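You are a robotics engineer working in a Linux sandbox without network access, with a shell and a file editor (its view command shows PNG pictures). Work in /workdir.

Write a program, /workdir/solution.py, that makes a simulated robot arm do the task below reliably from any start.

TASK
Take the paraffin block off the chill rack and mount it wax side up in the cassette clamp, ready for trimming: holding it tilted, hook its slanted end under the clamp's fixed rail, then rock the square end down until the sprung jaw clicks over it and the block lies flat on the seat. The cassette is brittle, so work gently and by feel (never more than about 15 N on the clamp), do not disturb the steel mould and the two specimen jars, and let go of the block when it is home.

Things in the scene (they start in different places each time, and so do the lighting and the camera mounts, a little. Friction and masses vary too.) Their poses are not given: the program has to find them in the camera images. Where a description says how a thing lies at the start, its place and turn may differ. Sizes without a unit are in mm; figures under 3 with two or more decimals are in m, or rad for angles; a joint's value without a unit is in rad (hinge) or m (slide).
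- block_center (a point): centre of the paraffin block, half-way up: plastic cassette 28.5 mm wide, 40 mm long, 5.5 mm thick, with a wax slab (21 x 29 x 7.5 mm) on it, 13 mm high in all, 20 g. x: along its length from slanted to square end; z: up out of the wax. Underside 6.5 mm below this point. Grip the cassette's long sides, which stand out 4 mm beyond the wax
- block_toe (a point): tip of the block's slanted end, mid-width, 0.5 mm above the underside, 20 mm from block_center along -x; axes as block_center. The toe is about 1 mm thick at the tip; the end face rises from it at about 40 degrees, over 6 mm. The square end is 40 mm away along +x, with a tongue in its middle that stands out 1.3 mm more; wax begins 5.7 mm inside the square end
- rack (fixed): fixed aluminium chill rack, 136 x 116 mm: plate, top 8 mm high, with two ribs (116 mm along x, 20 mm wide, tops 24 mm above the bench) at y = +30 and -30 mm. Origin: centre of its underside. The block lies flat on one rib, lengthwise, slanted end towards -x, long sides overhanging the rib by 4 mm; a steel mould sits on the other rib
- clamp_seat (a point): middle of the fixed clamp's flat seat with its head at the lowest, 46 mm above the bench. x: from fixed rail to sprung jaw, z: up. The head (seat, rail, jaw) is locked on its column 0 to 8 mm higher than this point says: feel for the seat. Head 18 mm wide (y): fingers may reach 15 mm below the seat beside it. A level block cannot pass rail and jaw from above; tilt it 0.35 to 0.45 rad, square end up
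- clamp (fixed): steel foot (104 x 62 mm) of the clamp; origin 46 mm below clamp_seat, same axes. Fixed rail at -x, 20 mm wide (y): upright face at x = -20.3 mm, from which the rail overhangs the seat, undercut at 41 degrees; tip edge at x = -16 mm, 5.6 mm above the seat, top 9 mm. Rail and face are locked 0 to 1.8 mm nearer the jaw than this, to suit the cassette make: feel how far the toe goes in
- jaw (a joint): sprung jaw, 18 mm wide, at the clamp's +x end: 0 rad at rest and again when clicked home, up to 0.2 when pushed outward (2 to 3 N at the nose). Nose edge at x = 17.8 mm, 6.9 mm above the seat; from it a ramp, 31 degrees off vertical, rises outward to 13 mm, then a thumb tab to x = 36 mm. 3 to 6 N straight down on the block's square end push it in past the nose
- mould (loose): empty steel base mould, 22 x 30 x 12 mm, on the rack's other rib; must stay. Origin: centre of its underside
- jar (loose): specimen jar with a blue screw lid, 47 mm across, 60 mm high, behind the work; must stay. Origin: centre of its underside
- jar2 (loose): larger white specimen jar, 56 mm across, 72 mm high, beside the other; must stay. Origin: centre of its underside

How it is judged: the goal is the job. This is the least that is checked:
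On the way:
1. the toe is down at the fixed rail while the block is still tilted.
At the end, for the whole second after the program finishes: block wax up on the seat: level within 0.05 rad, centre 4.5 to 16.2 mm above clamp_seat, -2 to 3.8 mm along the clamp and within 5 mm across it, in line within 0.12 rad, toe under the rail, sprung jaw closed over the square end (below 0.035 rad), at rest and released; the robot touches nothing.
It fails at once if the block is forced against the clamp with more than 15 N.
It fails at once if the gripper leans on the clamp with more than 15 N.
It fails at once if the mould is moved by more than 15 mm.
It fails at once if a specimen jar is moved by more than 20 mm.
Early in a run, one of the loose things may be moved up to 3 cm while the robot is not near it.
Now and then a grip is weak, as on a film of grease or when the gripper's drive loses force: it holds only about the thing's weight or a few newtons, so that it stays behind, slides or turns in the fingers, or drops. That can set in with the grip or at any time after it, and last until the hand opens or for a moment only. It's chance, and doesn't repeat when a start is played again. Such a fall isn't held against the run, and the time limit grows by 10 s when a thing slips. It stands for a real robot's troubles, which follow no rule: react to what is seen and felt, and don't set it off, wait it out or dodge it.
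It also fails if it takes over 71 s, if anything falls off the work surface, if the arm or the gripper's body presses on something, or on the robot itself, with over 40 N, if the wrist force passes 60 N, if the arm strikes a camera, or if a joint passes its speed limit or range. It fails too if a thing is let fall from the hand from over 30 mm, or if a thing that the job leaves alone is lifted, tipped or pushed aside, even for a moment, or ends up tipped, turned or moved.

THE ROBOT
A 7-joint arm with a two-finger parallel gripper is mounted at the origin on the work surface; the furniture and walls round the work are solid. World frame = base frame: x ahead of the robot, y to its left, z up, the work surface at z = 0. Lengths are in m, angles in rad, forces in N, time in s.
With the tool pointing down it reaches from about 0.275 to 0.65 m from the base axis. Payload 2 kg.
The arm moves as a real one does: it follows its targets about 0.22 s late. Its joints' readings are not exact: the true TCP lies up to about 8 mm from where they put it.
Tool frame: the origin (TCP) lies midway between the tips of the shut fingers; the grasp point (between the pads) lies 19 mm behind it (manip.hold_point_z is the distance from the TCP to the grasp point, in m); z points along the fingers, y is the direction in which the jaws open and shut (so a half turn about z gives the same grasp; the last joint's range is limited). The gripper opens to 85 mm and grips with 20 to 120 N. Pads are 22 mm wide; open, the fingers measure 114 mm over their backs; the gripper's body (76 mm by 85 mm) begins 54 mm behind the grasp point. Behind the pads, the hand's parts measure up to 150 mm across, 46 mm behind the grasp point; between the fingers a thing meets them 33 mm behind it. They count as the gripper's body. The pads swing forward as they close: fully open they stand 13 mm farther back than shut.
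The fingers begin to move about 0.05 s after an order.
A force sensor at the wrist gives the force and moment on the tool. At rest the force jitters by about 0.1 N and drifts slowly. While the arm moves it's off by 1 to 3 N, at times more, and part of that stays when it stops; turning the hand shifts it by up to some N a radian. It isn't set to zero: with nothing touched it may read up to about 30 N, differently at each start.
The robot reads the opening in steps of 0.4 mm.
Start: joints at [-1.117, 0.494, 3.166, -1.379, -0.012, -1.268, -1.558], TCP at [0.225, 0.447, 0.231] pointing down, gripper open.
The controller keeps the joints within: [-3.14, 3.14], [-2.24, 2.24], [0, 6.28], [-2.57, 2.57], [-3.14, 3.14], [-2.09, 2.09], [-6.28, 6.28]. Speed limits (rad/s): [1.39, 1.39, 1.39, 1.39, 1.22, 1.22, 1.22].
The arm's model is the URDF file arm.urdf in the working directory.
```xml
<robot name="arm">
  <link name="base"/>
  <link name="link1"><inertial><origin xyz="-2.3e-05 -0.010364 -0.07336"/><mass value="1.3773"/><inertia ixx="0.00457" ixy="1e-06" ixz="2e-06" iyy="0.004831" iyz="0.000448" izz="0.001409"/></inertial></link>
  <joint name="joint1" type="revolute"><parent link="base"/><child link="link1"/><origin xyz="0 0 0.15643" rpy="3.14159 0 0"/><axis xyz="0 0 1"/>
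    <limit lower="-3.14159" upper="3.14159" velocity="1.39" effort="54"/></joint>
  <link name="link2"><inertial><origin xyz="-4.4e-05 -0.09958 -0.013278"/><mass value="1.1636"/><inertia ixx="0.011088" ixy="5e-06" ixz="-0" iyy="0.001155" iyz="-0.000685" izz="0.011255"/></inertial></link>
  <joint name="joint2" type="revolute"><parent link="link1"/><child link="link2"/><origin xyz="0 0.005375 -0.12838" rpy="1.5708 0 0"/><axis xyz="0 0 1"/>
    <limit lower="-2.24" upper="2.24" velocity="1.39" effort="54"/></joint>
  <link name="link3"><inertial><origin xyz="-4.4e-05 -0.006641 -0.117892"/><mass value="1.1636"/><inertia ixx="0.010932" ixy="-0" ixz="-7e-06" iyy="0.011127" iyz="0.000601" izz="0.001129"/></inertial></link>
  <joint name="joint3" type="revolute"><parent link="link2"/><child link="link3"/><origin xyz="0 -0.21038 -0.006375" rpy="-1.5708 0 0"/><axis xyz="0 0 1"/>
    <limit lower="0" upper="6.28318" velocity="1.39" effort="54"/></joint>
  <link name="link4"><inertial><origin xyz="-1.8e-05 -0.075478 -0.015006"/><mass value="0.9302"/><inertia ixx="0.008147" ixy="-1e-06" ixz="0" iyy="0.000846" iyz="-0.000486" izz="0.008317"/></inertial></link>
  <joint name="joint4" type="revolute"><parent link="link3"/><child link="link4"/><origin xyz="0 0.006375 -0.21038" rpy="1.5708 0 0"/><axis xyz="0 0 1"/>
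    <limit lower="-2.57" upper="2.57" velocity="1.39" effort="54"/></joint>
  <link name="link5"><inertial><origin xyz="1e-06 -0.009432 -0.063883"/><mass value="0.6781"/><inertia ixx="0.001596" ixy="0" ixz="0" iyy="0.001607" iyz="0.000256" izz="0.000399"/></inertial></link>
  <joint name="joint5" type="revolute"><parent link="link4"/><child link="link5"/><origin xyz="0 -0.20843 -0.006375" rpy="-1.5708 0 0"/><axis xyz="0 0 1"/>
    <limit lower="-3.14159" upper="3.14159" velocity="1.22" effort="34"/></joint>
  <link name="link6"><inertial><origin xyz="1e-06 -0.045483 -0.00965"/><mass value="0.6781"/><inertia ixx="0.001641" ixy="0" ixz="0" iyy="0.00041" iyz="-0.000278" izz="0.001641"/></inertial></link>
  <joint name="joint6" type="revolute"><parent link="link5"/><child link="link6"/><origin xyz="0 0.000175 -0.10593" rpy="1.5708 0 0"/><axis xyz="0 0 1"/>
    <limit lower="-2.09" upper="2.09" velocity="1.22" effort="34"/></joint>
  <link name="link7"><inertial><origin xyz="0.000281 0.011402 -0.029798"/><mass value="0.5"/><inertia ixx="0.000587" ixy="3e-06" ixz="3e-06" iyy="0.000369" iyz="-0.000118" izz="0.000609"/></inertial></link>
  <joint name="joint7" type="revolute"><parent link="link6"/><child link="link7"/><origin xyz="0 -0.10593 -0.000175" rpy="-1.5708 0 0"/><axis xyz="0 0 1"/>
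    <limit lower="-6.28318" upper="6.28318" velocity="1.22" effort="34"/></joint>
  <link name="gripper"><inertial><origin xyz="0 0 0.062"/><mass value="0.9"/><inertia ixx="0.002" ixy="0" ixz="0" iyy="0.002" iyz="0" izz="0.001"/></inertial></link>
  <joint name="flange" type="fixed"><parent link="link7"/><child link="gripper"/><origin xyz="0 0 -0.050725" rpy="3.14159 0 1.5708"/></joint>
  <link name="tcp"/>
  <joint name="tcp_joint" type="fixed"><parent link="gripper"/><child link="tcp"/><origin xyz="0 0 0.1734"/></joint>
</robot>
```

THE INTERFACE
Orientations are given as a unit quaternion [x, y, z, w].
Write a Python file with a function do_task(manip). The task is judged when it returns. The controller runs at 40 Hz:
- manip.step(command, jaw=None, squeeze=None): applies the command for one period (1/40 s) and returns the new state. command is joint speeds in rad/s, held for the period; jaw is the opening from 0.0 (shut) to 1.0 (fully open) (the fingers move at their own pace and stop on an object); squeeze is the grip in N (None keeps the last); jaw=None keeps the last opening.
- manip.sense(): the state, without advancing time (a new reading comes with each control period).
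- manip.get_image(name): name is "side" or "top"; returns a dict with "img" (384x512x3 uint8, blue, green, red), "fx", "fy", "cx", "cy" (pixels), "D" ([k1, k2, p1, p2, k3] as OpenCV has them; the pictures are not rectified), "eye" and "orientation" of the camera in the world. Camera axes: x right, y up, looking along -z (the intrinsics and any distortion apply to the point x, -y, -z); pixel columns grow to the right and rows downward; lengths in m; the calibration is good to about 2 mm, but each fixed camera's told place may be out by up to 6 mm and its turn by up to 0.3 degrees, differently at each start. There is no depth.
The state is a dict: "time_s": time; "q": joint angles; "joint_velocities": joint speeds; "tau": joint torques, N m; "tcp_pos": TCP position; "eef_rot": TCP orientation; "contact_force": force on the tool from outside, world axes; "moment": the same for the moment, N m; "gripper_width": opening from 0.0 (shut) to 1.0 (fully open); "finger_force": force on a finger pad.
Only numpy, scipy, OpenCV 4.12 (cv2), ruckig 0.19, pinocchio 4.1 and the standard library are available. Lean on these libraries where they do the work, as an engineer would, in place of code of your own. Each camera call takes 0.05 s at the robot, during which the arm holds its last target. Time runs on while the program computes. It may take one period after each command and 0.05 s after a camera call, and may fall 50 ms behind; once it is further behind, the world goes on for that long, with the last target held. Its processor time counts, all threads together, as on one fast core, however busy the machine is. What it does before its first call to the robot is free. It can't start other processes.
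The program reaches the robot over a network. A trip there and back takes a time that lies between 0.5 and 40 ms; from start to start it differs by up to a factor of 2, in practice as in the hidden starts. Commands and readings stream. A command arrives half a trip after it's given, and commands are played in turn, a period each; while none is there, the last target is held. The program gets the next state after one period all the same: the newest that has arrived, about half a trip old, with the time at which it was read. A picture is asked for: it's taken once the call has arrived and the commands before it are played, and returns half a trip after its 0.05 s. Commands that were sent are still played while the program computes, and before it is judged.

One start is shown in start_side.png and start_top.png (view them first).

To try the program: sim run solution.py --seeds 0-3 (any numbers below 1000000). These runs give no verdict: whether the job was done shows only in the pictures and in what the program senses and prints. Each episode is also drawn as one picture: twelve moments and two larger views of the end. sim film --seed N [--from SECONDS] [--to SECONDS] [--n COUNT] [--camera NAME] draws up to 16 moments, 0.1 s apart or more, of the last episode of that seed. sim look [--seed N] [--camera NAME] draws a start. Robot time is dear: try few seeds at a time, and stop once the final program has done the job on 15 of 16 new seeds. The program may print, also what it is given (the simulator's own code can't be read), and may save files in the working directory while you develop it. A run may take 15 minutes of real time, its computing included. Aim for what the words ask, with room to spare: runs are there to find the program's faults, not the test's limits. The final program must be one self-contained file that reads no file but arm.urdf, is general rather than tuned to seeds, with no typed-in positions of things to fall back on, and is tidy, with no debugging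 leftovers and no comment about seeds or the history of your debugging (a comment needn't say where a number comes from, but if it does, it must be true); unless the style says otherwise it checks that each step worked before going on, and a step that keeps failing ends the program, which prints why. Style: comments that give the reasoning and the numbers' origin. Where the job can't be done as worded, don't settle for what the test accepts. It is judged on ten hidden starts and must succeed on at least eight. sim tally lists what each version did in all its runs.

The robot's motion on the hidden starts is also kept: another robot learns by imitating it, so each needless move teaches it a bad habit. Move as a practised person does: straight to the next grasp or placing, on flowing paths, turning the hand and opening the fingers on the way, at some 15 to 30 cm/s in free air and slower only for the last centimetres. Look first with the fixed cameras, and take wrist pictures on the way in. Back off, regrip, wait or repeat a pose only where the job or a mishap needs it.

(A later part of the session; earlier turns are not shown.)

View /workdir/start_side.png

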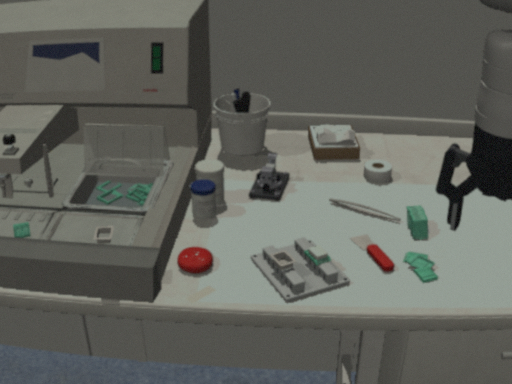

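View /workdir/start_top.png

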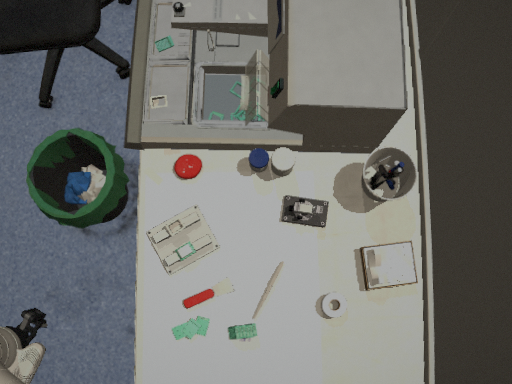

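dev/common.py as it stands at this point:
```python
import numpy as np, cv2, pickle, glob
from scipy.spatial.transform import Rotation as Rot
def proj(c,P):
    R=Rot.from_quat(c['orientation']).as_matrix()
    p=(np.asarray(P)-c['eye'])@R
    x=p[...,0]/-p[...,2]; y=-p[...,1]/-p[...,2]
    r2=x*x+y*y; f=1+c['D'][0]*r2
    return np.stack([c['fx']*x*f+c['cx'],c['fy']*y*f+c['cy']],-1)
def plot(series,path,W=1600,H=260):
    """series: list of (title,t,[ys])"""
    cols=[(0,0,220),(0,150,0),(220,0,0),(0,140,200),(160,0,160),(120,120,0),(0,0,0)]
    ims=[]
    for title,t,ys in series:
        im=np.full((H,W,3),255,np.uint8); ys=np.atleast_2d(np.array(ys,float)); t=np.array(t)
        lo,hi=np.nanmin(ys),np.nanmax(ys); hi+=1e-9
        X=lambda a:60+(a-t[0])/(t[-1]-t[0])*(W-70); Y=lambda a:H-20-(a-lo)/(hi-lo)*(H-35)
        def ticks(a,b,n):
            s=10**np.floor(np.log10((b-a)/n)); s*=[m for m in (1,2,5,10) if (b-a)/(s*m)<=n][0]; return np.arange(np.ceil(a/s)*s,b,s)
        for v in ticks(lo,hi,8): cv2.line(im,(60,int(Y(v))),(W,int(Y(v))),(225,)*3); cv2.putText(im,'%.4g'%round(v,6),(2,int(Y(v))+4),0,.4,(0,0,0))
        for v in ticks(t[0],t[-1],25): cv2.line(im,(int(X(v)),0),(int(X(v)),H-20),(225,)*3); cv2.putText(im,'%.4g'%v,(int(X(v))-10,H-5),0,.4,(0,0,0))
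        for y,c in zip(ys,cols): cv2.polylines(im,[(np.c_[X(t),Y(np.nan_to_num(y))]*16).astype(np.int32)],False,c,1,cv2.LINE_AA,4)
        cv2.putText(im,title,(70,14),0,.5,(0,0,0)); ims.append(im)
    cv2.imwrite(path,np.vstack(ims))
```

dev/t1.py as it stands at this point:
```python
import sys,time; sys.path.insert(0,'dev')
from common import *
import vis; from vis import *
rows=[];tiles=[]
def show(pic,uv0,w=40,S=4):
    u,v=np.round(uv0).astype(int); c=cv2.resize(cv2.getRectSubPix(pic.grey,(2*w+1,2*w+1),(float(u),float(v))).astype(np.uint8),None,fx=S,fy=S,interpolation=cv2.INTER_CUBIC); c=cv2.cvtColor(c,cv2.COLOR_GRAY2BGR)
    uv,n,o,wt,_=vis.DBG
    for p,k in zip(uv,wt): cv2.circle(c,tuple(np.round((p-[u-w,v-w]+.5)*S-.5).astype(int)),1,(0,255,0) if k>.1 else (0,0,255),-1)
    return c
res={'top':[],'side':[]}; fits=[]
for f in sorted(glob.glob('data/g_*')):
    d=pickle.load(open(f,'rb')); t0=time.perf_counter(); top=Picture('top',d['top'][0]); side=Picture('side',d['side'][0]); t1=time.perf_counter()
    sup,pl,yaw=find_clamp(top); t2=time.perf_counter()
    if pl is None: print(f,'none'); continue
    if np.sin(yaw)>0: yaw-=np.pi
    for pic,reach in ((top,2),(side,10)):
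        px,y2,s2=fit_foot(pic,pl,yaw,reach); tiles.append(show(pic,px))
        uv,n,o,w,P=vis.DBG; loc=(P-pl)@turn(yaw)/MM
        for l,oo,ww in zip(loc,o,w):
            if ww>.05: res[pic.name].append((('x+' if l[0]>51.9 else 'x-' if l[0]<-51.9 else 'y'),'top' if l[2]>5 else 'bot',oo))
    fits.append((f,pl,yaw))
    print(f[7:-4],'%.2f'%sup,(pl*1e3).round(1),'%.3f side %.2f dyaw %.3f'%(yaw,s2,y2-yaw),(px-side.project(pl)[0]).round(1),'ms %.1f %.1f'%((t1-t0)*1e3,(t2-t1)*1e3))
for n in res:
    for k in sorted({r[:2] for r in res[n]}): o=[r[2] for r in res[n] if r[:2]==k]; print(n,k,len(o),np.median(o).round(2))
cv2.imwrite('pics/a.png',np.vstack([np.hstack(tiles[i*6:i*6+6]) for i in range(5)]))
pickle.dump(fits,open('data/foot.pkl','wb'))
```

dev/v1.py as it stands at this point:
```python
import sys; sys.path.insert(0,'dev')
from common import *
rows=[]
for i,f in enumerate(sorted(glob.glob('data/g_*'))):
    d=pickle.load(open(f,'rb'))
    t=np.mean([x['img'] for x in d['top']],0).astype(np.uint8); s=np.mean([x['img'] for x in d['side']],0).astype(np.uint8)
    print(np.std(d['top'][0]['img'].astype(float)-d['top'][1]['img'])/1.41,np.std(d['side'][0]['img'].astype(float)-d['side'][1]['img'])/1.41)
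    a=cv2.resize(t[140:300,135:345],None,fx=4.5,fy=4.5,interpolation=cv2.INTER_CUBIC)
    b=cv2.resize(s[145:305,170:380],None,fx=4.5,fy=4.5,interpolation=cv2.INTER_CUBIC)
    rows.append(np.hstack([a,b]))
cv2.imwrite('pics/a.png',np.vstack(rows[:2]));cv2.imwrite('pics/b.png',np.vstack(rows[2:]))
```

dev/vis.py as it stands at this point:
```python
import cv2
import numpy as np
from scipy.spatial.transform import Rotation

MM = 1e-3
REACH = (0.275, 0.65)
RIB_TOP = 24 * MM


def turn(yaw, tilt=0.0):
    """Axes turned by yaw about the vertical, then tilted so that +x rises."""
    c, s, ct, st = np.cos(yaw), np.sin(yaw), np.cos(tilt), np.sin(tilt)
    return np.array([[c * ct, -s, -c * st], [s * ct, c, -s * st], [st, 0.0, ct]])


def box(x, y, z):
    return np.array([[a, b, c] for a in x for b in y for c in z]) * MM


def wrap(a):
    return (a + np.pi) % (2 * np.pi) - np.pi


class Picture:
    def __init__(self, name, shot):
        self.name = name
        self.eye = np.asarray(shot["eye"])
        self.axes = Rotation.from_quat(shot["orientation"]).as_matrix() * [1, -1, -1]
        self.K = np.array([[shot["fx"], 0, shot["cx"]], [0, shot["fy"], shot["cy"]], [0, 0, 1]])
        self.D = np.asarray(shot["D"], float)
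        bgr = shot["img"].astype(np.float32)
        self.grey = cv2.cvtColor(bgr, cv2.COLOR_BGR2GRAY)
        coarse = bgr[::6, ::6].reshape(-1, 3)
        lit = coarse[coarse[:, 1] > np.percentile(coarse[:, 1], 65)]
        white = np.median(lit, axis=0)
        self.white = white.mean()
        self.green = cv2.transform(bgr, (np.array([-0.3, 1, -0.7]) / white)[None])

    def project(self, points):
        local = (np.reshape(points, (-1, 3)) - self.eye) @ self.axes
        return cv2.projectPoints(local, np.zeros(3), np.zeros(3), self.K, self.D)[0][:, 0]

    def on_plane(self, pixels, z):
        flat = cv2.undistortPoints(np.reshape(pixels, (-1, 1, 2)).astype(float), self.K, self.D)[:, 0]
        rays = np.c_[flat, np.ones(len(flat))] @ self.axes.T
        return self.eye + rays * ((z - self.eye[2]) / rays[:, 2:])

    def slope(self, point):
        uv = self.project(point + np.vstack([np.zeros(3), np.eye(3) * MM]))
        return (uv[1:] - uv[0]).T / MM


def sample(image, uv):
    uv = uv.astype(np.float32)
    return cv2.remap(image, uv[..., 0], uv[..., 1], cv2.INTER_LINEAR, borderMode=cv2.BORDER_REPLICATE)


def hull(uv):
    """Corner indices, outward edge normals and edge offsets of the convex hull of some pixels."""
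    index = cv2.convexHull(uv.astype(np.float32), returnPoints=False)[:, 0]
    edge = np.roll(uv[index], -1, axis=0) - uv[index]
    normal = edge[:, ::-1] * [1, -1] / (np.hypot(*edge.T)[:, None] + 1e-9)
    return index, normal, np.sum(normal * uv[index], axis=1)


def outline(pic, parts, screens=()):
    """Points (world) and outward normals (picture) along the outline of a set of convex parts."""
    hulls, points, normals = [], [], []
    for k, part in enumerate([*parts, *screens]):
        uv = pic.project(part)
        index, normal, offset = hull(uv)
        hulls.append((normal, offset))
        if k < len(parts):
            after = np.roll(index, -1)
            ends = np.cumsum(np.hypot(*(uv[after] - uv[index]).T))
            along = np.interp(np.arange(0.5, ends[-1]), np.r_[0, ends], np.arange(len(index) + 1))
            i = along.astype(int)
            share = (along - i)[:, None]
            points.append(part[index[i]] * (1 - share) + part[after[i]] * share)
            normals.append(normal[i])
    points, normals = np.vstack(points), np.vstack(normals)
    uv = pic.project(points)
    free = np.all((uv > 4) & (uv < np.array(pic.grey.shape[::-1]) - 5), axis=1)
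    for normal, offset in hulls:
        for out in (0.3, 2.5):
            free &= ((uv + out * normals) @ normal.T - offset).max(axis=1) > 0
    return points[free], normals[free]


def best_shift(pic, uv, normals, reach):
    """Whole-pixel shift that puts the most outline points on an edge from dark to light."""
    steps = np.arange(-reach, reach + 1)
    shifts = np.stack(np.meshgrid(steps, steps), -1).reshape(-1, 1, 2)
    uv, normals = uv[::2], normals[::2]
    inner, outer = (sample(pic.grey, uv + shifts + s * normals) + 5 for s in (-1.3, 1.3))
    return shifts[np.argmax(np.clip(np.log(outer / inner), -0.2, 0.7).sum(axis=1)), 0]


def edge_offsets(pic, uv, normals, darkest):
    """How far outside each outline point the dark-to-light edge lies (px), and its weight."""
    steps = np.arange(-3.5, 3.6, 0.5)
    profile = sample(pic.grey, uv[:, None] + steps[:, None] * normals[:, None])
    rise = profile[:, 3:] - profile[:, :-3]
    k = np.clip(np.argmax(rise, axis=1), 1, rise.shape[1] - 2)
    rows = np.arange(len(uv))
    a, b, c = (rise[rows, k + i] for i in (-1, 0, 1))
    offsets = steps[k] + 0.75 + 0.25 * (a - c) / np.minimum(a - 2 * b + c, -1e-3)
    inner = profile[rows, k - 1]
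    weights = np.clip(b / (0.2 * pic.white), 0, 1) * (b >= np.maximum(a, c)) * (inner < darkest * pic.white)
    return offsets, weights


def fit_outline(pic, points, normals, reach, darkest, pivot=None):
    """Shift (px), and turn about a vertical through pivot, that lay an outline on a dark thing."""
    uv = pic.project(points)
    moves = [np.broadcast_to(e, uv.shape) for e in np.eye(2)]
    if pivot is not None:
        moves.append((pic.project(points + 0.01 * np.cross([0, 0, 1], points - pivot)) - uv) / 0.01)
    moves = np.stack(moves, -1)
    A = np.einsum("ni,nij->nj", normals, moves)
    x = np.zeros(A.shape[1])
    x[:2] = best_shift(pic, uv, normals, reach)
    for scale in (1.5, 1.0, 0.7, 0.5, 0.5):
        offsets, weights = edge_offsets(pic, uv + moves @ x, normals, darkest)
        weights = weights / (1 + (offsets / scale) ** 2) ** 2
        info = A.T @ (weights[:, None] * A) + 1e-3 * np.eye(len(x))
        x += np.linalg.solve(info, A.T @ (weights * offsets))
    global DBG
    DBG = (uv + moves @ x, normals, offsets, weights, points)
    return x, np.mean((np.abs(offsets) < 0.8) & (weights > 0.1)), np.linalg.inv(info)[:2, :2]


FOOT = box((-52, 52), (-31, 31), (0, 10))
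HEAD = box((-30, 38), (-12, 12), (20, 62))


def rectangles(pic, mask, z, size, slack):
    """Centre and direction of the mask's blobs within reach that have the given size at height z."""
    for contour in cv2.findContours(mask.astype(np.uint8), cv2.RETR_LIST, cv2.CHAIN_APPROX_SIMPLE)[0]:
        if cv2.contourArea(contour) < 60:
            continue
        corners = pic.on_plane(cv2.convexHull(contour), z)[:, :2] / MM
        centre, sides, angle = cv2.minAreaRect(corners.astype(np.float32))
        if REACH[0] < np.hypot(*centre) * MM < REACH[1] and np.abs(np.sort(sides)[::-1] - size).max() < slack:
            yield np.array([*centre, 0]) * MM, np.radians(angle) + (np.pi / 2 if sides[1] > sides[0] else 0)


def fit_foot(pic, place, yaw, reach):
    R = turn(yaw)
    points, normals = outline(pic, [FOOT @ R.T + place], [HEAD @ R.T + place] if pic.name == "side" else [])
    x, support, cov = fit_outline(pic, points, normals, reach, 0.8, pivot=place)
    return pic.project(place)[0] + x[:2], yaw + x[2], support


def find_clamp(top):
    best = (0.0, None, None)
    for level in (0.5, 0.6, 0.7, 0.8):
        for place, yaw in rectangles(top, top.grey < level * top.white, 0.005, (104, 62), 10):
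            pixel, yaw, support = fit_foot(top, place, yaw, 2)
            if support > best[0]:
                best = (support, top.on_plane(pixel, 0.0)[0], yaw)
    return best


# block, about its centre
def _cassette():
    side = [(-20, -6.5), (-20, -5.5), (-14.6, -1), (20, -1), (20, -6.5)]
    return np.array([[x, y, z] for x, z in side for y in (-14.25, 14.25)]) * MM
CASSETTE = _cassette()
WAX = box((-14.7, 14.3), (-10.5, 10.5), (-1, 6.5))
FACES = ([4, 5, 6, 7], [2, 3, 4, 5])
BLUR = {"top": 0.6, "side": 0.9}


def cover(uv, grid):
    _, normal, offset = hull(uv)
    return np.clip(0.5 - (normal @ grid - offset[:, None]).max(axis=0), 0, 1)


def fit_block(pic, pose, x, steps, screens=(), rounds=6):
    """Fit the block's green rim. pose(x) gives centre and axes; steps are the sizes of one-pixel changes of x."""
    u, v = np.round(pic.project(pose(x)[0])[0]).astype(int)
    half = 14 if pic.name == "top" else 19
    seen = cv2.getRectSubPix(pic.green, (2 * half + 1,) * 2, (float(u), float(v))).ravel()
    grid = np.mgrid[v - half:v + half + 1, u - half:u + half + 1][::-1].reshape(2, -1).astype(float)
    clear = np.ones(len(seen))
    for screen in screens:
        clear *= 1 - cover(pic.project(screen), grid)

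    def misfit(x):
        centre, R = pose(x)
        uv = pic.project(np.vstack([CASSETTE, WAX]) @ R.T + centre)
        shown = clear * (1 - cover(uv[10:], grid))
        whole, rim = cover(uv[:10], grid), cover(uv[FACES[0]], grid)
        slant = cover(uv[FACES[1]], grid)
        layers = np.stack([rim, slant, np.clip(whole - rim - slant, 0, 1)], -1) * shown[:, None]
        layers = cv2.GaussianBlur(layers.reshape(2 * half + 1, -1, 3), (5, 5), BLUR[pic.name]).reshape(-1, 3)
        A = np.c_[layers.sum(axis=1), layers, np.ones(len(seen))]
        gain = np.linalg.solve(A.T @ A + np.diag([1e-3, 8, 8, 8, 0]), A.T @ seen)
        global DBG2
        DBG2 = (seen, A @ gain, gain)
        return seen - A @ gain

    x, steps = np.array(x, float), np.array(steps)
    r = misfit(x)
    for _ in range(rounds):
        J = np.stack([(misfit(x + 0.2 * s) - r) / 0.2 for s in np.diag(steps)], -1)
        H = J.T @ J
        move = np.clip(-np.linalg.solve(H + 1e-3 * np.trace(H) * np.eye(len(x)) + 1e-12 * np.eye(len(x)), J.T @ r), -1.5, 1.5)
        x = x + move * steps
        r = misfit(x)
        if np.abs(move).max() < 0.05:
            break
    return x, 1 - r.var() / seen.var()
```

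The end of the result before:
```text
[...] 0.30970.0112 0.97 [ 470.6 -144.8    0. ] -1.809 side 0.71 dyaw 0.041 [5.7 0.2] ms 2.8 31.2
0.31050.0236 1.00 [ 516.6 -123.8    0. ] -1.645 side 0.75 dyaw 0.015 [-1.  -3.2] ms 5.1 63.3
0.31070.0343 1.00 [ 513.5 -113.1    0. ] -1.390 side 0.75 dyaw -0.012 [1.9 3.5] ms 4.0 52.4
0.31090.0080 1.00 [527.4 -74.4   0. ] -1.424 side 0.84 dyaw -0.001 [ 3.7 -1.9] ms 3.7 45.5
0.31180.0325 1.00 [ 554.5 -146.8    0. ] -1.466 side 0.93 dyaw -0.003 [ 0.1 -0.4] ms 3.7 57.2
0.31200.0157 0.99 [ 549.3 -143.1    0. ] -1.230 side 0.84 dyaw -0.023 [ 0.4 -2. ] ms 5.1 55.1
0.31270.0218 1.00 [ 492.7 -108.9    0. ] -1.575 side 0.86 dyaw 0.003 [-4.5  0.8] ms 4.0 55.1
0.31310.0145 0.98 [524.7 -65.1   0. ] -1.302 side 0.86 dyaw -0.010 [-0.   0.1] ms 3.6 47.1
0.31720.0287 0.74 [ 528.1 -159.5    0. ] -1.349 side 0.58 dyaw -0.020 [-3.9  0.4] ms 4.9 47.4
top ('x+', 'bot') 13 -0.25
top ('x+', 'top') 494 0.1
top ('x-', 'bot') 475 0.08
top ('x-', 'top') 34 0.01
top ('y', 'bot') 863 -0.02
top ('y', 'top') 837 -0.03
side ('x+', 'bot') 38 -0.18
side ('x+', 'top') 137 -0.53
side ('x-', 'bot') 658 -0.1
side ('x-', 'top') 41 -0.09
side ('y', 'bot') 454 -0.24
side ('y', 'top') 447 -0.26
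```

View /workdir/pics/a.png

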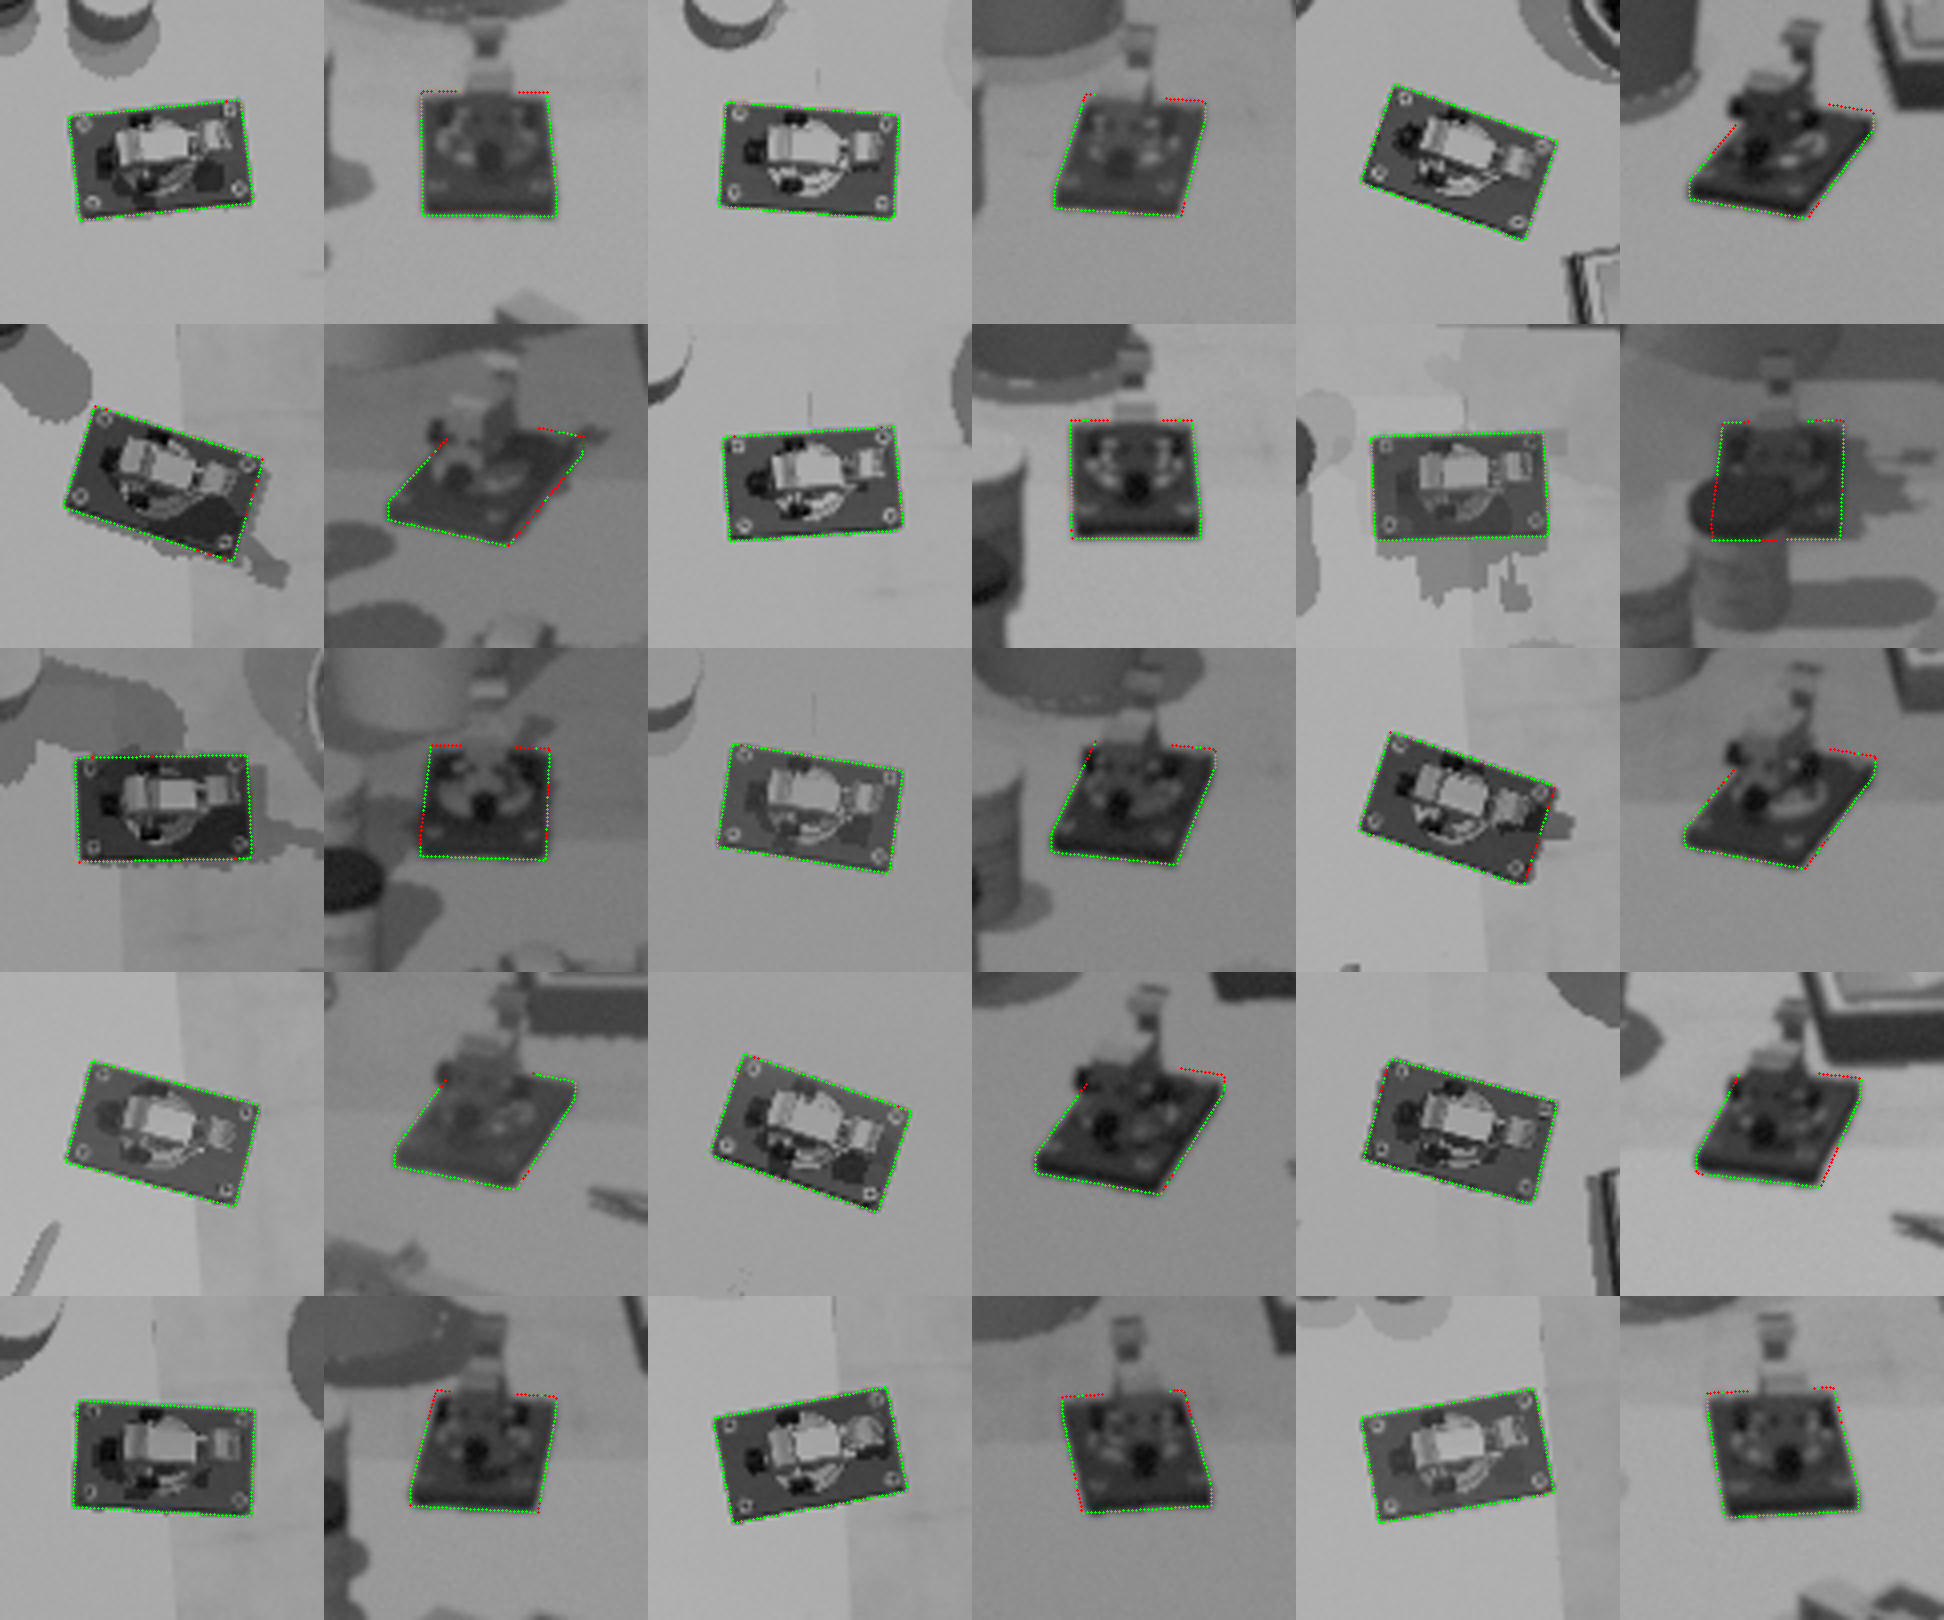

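```bash
cd /workdir; sed -i 's/(-31, 31), (0, 10))/(-31, 31), (0, 8))/' dev/vis.py; export OMP_NUM_THREADS=1; python3 dev/t1.py | tail -20 | cut -c1-90
cat > dev/t2.py <<'E'
import sys,time; sys.path.insert(0,'dev')
from common import *
import vis; from vis import *
fits=pickle.load(open('data/foot.pkl','rb')); out=[]
X,Y=np.meshgrid(np.arange(-60,60,.125),np.arange(40,-40,-.125))
for z in (8,50,59):
    acc=0
    for f,pl,yaw in fits:
        d=pickle.load(open(f,'rb')); top=Picture('top',d['top'][0]); P=np.stack([X,Y,0*X+z],-1)*MM@turn(yaw).T+pl
        acc=acc+sample(top.grey,proj(d['top'][0],P))/top.white
    im=cv2.cvtColor((acc/len(fits)*230).clip(0,255).astype(np.uint8),cv2.COLOR_GRAY2BGR)
    for x in range(-50,60,10): cv2.line(im,(int((x+60)*8),0),(int((x+60)*8),640),(0,0,255) if x==0 else (0,160,255),1)
    for y in (-9,0,9): cv2.line(im,(0,(40-y)*8),(960,(40-y)*8),(0,0,255),1)
    cv2.putText(im,'z=%d'%z,(5,25),0,.8,(255,0,0),2); out.append(im)
out.append(out[0]*0)
cv2.imwrite('pics/a.png',np.vstack([np.hstack(out[:2]),np.hstack(out[2:])]))
tiles=[]
def tile():
    s,m,g=vis.DBG2; n=int(len(s)**.5); k=s.max()
    return cv2.resize(np.hstack([s.reshape(n,n),m.reshape(n,n)])/k*200+40,(300,150),interpolation=cv2.INTER_NEAREST).clip(0,255).astype(np.uint8)
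for f,pl,yaw in fits:
    d=pickle.load(open(f,'rb')); top=Picture('top',d['top'][0]); side=Picture('side',d['side'][0])
    shift=fit_foot(side,pl,yaw,12)[0]-side.project(pl)[0]
    t0=time.perf_counter()
    mask=cv2.morphologyEx((top.green>.07).astype(np.uint8),cv2.MORPH_CLOSE,np.ones((3,3)))
    flat=lambda x:(np.array([x[0],x[1],.0305]),turn(x[2])); c=[]
    for p,y in rectangles(top,mask,.0295,(40,28.5),9):
        if np.sin(y+.6)>0: y-=np.pi
        c.append(fit_block(top,flat,[p[0],p[1],y],[.0023,.0023,.12]))
    print(f[7:-4],[round(k[1],2) for k in c],end=' ')
    x,s=max(c,key=lambda k:k[1]); t1=time.perf_counter()
    xs=side.on_plane(side.project(flat(x)[0])+shift,.0305)[0]
    r=[]
    for pic,p in ((top,x),(side,xs)):
        for e in (np.pi,0): r.append(fit_block(pic,flat,[p[0],p[1],x[2]+e],[.002,.003,.12]))
        tiles.append(tile())
    print((x*[1e3,1e3,1]).round(2),[round(k[1],3) for k in r],((r[3][0]-[xs[0],xs[1],x[2]])*[1e3,1e3,1]).round(2),vis.DBG2[2].round(2),'%.0f ms'%((t1-t0)*1e3))
cv2.imwrite('pics/b.png',np.vstack([np.hstack(tiles[i*4:i*4+4]) for i in range(10)]))
E
python3 dev/t2.py | sed 's/np.float..//g'
```

View /workdir/pics/a.png

View /workdir/pics/b.png

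```text
0.31050.0236 1.00 [ 516.8 -124.     0. ] -1.645 side 0.95 dyaw 0.008 [-0.9 -3.2] ms 3.7 36
0.31070.0343 1.00 [ 513.7 -113.2    0. ] -1.391 side 0.97 dyaw -0.005 [2.1 3.6] ms 3.0 28.
0.31090.0080 0.99 [527.6 -74.5   0. ] -1.424 side 0.97 dyaw 0.005 [ 3.9 -1.9] ms 2.3 25.3
0.31180.0325 1.00 [ 554.6 -147.1    0. ] -1.466 side 1.00 dyaw 0.002 [ 0.2 -0.5] ms 2.5 33
0.31200.0157 1.00 [ 549.5 -143.3    0. ] -1.229 side 0.94 dyaw -0.018 [ 0.6 -2.1] ms 3.4 2
0.31270.0218 0.99 [ 492.8 -109.1    0. ] -1.575 side 1.00 dyaw -0.001 [-4.5  0.8] ms 2.5 3
0.31310.0145 0.99 [524.9 -65.2   0. ] -1.302 side 0.94 dyaw -0.005 [0.2 0.2] ms 2.7 31.0
0.31720.0287 0.74 [ 528.2 -159.7    0. ] -1.349 side 0.57 dyaw -0.016 [-4.  -0.8] ms 2.8 3
top ('x+', 'bot') 13 -0.21
top ('x+', 'top') 494 0.14
top ('x-', 'bot') 475 0.14
top ('x-', 'top') 34 0.06
top ('y', 'bot') 857 0.06
top ('y', 'top') 830 0.05
side ('x+', 'bot') 41 -0.24
side ('x+', 'top') 272 -0.23
side ('x-', 'bot') 652 -0.08
side ('x-', 'top') 23 -0.3
side ('y', 'bot') 471 -0.17
side ('y', 'top') 461 -0.16
0.28470.0172 [(0.92), (0.92)] [514.89 165.53  -0.74] [(0.904), (0.921), (0.866), (0.893)] [-2.06  1.27  0.01] [ 0.21  0.02 -0.01 -0.01 -0.02] 28 ms
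0.28600.0285 [(0.92), (0.92)] [463.65 116.96  -0.83] [(0.914), (0.922), (0.815), (0.852)] [-0.37  0.44 -0.02] [ 0.17 -0.    0.03 -0.03  0.01] 22 ms
0.28710.0220 [(0.94), (0.94)] [485.77 112.15  -1.39] [(0.929), (0.939), (0.938), (0.947)] [-0.98  1.59 -0.  ] [ 0.23  0.01 -0.   -0.01 -0.02] 22 ms
0.28800.0205 [(0.87), (0.87)] [484.94  77.05  -1.7 ] [(0.869), (0.873), (0.91), (0.936)] [3.18 1.63 0.02] [ 0.21 -0.06  0.06 -0.01 -0.  ] 28 ms
0.29170.0143 [(0.93), (0.93)] [531.64 189.28   2.66] [(0.938), (0.931), (0.942), (0.923)] [-2.06 -0.05 -0.04] [ 0.21 -0.02  0.02  0.   -0.  ] 20 ms
0.29250.0336 [(0.83), (0.83)] [533.13 148.43   2.6 ] [(0.857), (0.83), (0.939), (0.831)] [ 2.62  1.2  -0.02] [ 0.18 -0.07  0.02  0.05 -0.  ] 24 ms
0.29400.0227 [(0.91), (0.91)] [513.09  46.09  -1.32] [(0.894), (0.906), (0.951), (0.956)] [-1.13  1.58  0.  ] [ 0.28 -0.04  0.04 -0.   -0.01] 27 ms
0.29490.0033 [(0.91), (0.91)] [441.33 127.69  -1.03] [(0.905), (0.908), (0.937), (0.954)] [ 0.79  3.4  -0.03] [ 0.26  0.   -0.   -0.   -0.02] 18 ms
0.29680.0161 [(0.86)] [477.66 167.7   -1.45] [(0.866), (0.858), (0.948), (0.952)] [-0.45  2.31  0.01] [ 0.3  -0.03  0.03  0.01 -0.  ] 9 ms
0.29970.0183 [(0.91), (0.91)] [507.09  58.87   2.65] [(0.914), (0.912), (0.93), (0.875)] [-0.31  1.9  -0.05] [ 0.15  0.02  0.01 -0.02 -0.  ] 17 ms
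0.30920.0222 [(0.89), (0.89)] [469.21 149.    -0.89] [(0.893), (0.892), (0.922), (0.948)] [ 1.23  0.42 -0.01] [ 0.26  0.02 -0.01 -0.02 -0.  ] 17 ms
0.30970.0112 [(0.89), (0.89)] [495.82 210.99  -0.85] [(0.877), (0.887), (0.862), (0.886)] [-3.23 -1.93 -0.01] [ 0.21  0.02 -0.01 -0.01 -0.  ] 28 ms
0.31050.0236 [(0.89), (0.89)] [516.05 143.33   2.63] [(0.907), (0.891), (0.939), (0.898)] [ 0.86 -1.16 -0.02] [ 0.2  -0.05  0.02  0.03  0.01] 17 ms
0.31070.0343 [(0.9), (0.9)] [442.96 127.43  -1.56] [(0.899), (0.904), (0.955), (0.954)] [-1.81  1.03  0.  ] [ 0.26 -0.01  0.01 -0.   -0.  ] 24 ms
0.31090.0080 [(0.92), (0.92)] [518.07 145.24  -0.72] [(0.917), (0.923), (0.918), (0.951)] [-1.56  0.02 -0.01] [ 0.22  0.02 -0.   -0.02  0.01] 21 ms
0.31180.0325 [(0.91), (0.91)] [474.78 150.65  -1.43] [(0.907), (0.915), (0.92), (0.924)] [0.07 2.21 0.  ] [ 0.22 -0.    0.01 -0.01 -0.01] 21 ms
0.31200.0157 [(0.93), (0.93)] [524.74 182.85  -1.37] [(0.914), (0.93), (0.941), (0.952)] [ 0.47  3.86 -0.01] [ 0.24 -0.02  0.01  0.01  0.  ] 24 ms
0.31270.0218 [(0.87)] [472.22 196.15   2.7 ] [(0.879), (0.873), (0.921), (0.89)] [-0.22 -0.54 -0.05] [ 0.22 -0.01  0.02 -0.   -0.02] 13 ms
0.31310.0145 [(0.91), (0.91)] [506.99 147.48  -0.97] [(0.907), (0.913), (0.918), (0.928)] [-1.08  0.9  -0.02] [ 0.21  0.01  0.02 -0.03 -0.02] 17 ms
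0.31720.0287 [(0.87)] [413.21 162.44  -1.09] [(0.862), (0.871), (0.867), (0.906)] [ 1.42  2.25 -0.02] [ 0.17  0.02 -0.01 -0.01  0.  ] 16 ms
```

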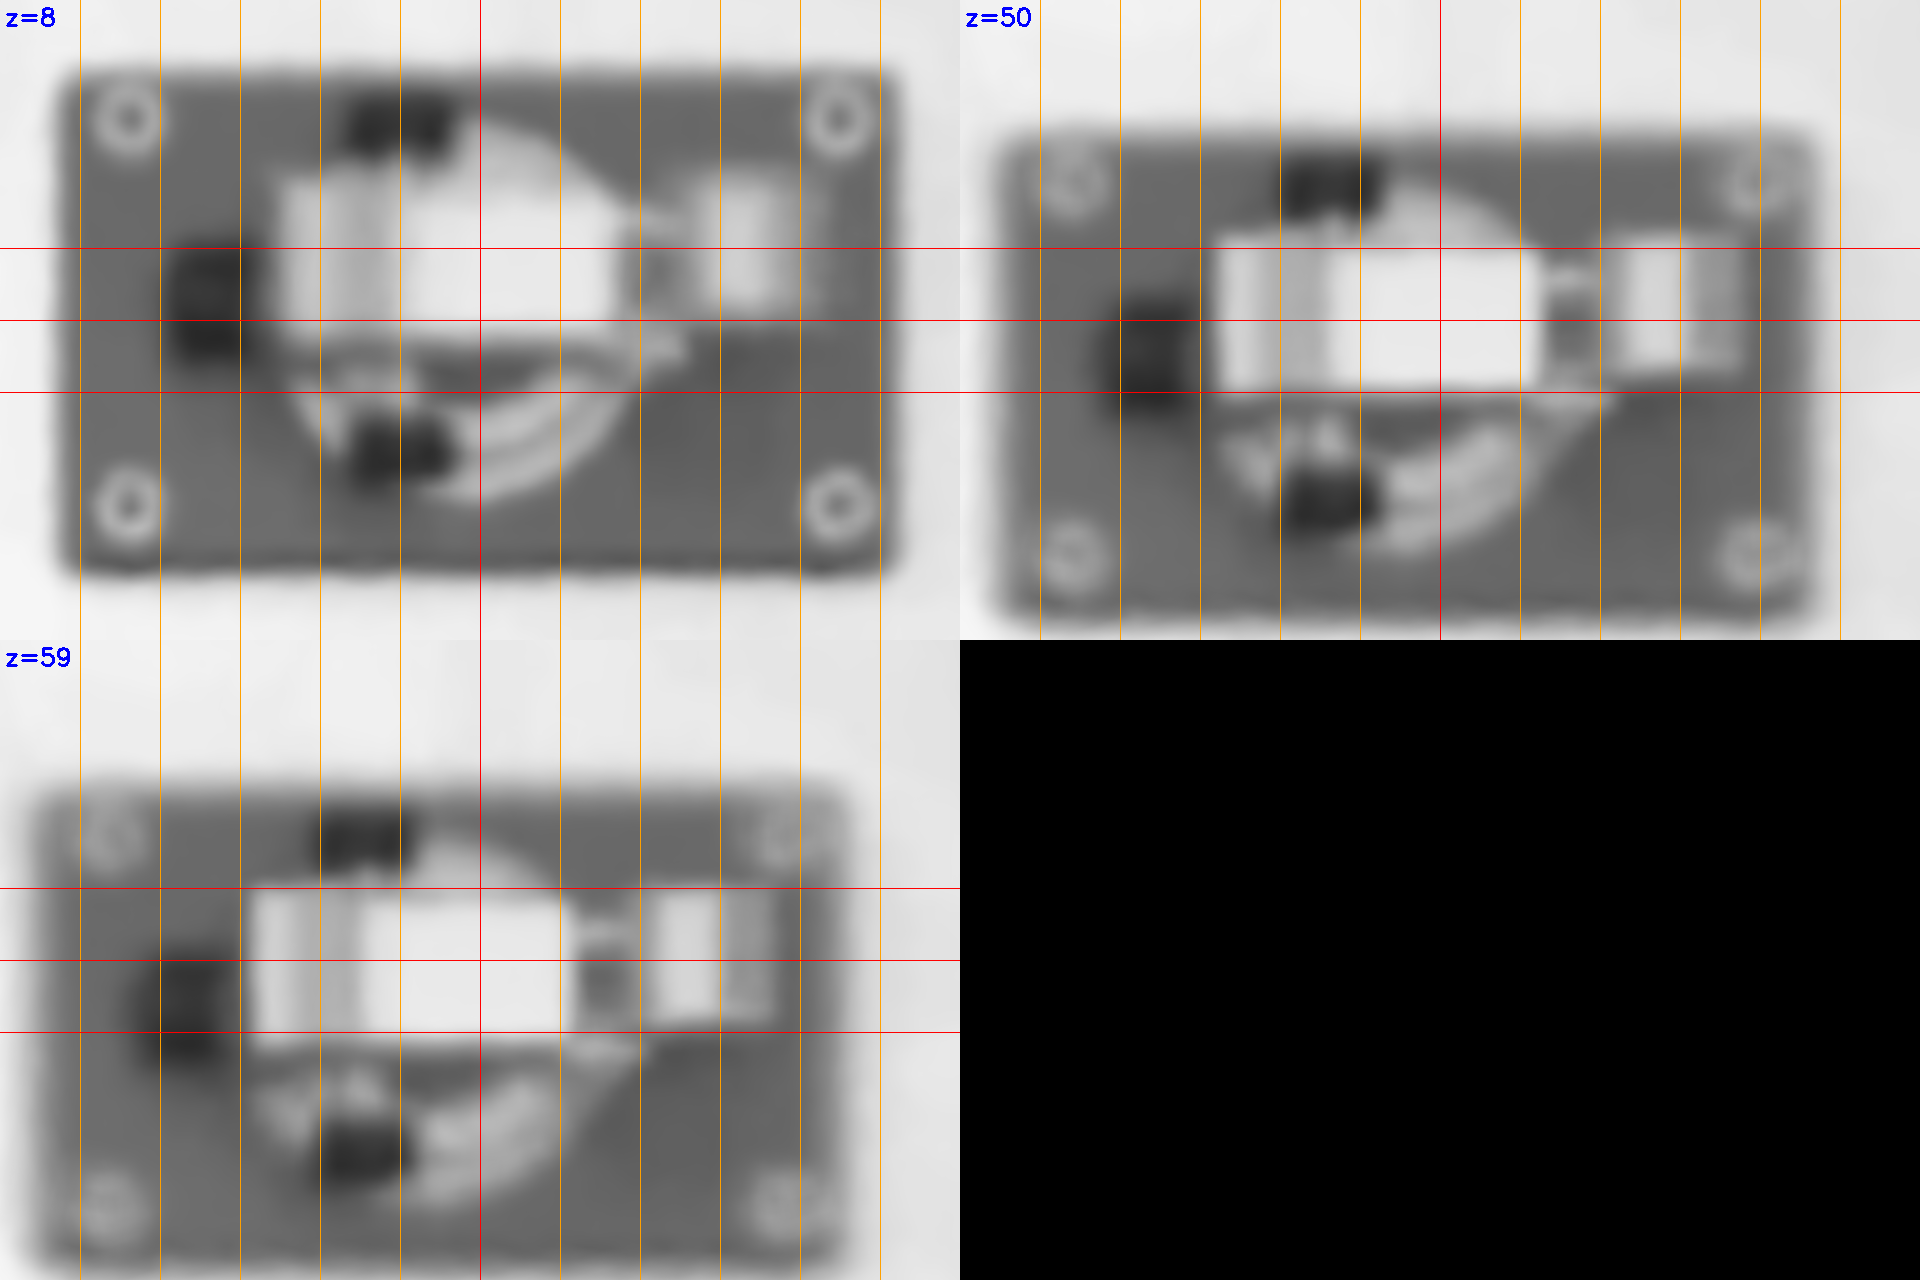

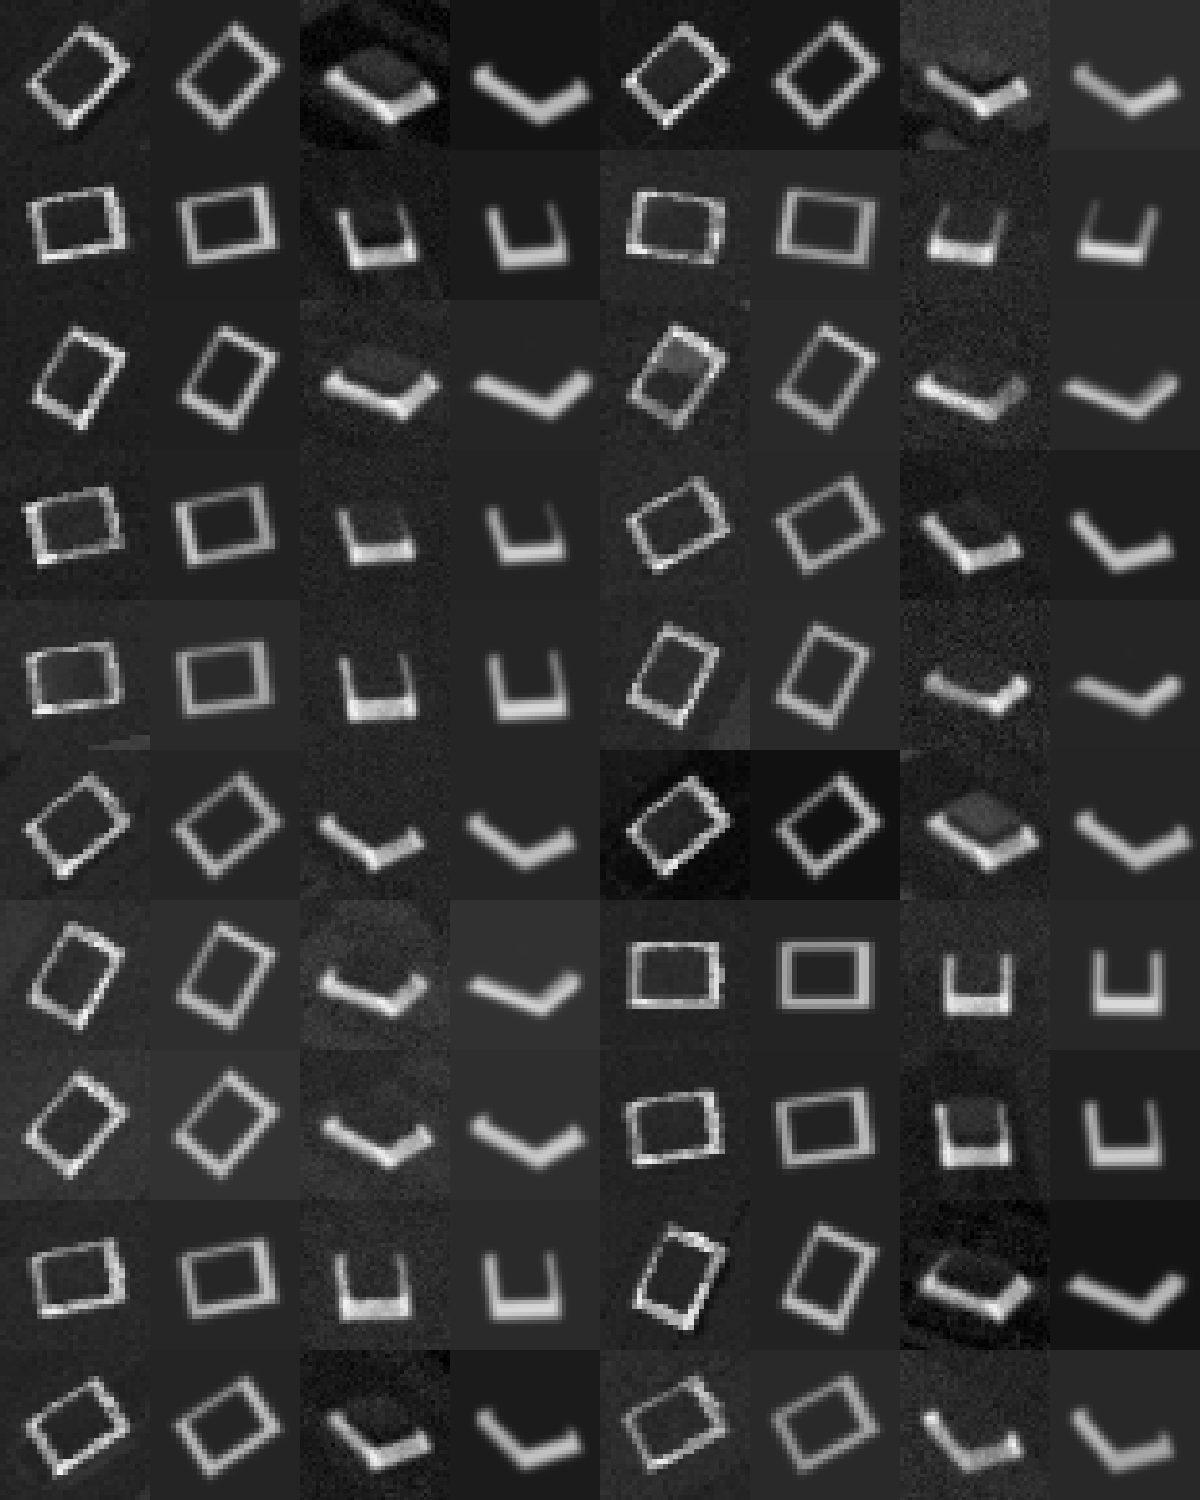

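```bash
cd /workdir; export OMP_NUM_THREADS=1; python3 - <<'E'
import re
s=open('dev/vis.py').read()
s=s.replace("WAX = box((-14.7, 14.3), (-10.5, 10.5), (-1, 6.5))","WAX = box((-14.7, 14.3), (-10.5, 10.5), (-1, 6.5))\nTONGUE = box((20, 21.3), (-7, 7), (-6.5, -1))")
s=s.replace("np.vstack([CASSETTE, WAX])","np.vstack([CASSETTE, WAX, TONGUE])").replace("cover(uv[10:], grid)","cover(uv[10:18], grid)")
s=s.replace("whole, rim = cover(uv[:10], grid), cover","whole, rim = np.minimum(1, cover(uv[:10], grid) + cover(uv[18:], grid)), cover")
s=s.replace("""        A = np.c_[layers.sum(axis=1), layers, np.ones(len(seen))]
        gain = np.linalg.solve(A.T @ A + np.diag([1e-3, 8, 8, 8, 0]), A.T @ seen)""","""        A = np.c_[layers.sum(axis=1), layers, np.ones(len(seen)), cv2.GaussianBlur((clear - shown).reshape(2 * half + 1, -1), (5, 5), BLUR[pic.name]).ravel()]
        gain = np.linalg.solve(A.T @ A + np.diag([1e-3, RIDGE, RIDGE, RIDGE, 0, 1]), A.T @ seen)""")
s=s.replace('BLUR = {','RIDGE = 8\nBLUR = {')
open('dev/vis.py','w').write(s)
E
cat > dev/t3.py <<'E'
import sys,time; sys.path.insert(0,'dev')
from common import *
import vis; from vis import *
from scipy.optimize import minimize
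fits=pickle.load(open('data/foot.pkl','rb')); V=[]
flat=lambda x:(np.array([x[0],x[1],.0305]),turn(x[2]))
for f,pl,yaw in fits:
    d=pickle.load(open(f,'rb')); top=Picture('top',d['top'][0]); side=Picture('side',d['side'][0])
    shift=fit_foot(side,pl,yaw,12)[0]-side.project(pl)[0]
    mask=cv2.morphologyEx((top.green>.07).astype(np.uint8),cv2.MORPH_CLOSE,np.ones((3,3)))
    p,y=next(rectangles(top,mask,.0295,(40,28.5),9)); y=(y+2.6)%np.pi-2.6
    x=fit_block(top,flat,[p[0],p[1],y],[.0023,.0023,.12])[0]
    xs=side.on_plane(side.project(flat(x)[0])+shift,.0305)[0]
    V+=[[top,x],[side,fit_block(side,flat,[xs[0],xs[1],x[2]],[.002,.003,.12])[0]]]
def setp(p):
    vis.WAX=np.vstack([box((p[0],p[1]),(-p[2],p[2]),(-1,)),box((p[3],p[4]),(-p[5],p[5]),(6.5,))])
    vis.TONGUE=box((20,21.3),(-p[6]*3,p[6]*3),(-6.5,-1)); vis.BLUR={'top':p[7]/3,'side':p[8]/3}
    vis.CASSETTE[4:6,0]=p[9]*MM
def cost(p):
    setp(p); return sum(np.log(1-fit_block(pic,flat,x,[1,1,1],rounds=0)[1]) for pic,x in V)/len(V)
def report():
    m=np.array([np.log((1-fit_block(pic,flat,x+[0,0,np.pi],[.002,.003,.12])[1])/(1-fit_block(pic,flat,x,[.002,.003,.12])[1])) for pic,x in V]).reshape(-1,2)
    print(m.T.round(2),m.sum(1).min()); print('dyaw',np.array([V[i+1][1][2]-V[i][1][2] for i in range(0,len(V),2)]).round(2))
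p=np.array([-14.7,14.3,10.5,-14.7,14.3,10.5,2.3,1.8,2.7,-14.6]); setp(p); report()
for it in range(3):
    r=minimize(cost,p,method='L-BFGS-B',options=dict(eps=.02,maxiter=8)); p=r.x; print(p.round(2),r.fun); setp(p)
    for v in V: v[1]=fit_block(v[0],flat,v[1],[.002,.003,.12])[0]
for vis.RIDGE in (2,8,30): report()
E
time python3 dev/t3.py
```

```text
[[0.43 0.31 0.46 0.13 0.33 0.4  0.09 0.16 0.01 0.07 0.1  0.27 0.43 0.22
  0.4  0.23 0.56 0.16 0.15 0.29]
 [0.4  0.22 0.24 0.41 0.25 1.05 0.29 0.42 0.19 0.51 0.45 0.35 0.6  0.14
  0.51 0.19 0.3  0.32 0.18 0.37]] 0.20481768673351622
dyaw [-0.01 -0.02 -0.    0.02 -0.01  0.02 -0.   -0.02  0.02  0.   -0.02  0.01
  0.02  0.   -0.01  0.   -0.01  0.   -0.01 -0.02]
[-14.07  14.91  10.46 -15.12  14.35  10.56   1.02   1.39   2.19 -14.14] -2.7428828486556305
[-13.91  14.88  10.46 -15.11  13.87  10.54   1.     1.39   2.1  -13.  ] -2.762073172601365
[-13.82  14.82  10.45 -15.11  14.1   10.49   1.09   1.37   2.1  -12.72] -2.76667287074773
[[0.43 0.37 0.49 0.29 0.37 0.3  0.41 0.31 0.31 0.23 0.2  0.33 0.45 0.6
  0.52 0.35 0.66 0.35 0.27 0.4 ]
 [0.36 0.28 0.33 0.7  0.23 0.88 0.61 0.48 0.54 0.72 0.52 0.37 0.46 0.43
  0.52 0.34 0.47 0.4  0.36 0.31]] 0.6039603775810065
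dyaw [-0.01 -0.02  0.    0.02 -0.01  0.02  0.01 -0.03  0.01 -0.01 -0.02  0.01
  0.02  0.01 -0.01  0.   -0.01 -0.   -0.01 -0.02]
[[0.46 0.41 0.52 0.28 0.43 0.35 0.39 0.3  0.3  0.26 0.21 0.36 0.48 0.61
  0.56 0.37 0.66 0.38 0.28 0.37]
 [0.38 0.27 0.31 0.64 0.28 0.92 0.58 0.5  0.53 0.71 0.55 0.39 0.52 0.42
  0.56 0.33 0.47 0.41 0.35 0.39]] 0.6342832838640468
dyaw [-0.01 -0.02  0.    0.02 -0.01  0.02  0.01 -0.03  0.01 -0.01 -0.02  0.01
  0.02  0.01 -0.01  0.   -0.01 -0.   -0.01 -0.02]
[[0.49 0.46 0.55 0.21 0.5  0.42 0.27 0.29 0.25 0.29 0.19 0.37 0.51 0.62
  0.6  0.4  0.68 0.39 0.29 0.37]
 [0.36 0.25 0.31 0.4  0.3  0.77 0.46 0.51 0.46 0.62 0.54 0.38 0.55 0.41
  0.57 0.32 0.44 0.41 0.33 0.4 ]] 0.6080787128867441
dyaw [-0.01 -0.02  0.    0.02 -0.01  0.02  0.01 -0.03  0.01 -0.01 -0.02  0.01
  0.02  0.01 -0.01  0.   -0.01 -0.   -0.01 -0.02]

real	0m25.803s
user	0m25.586s
sys	0m0.229s
```

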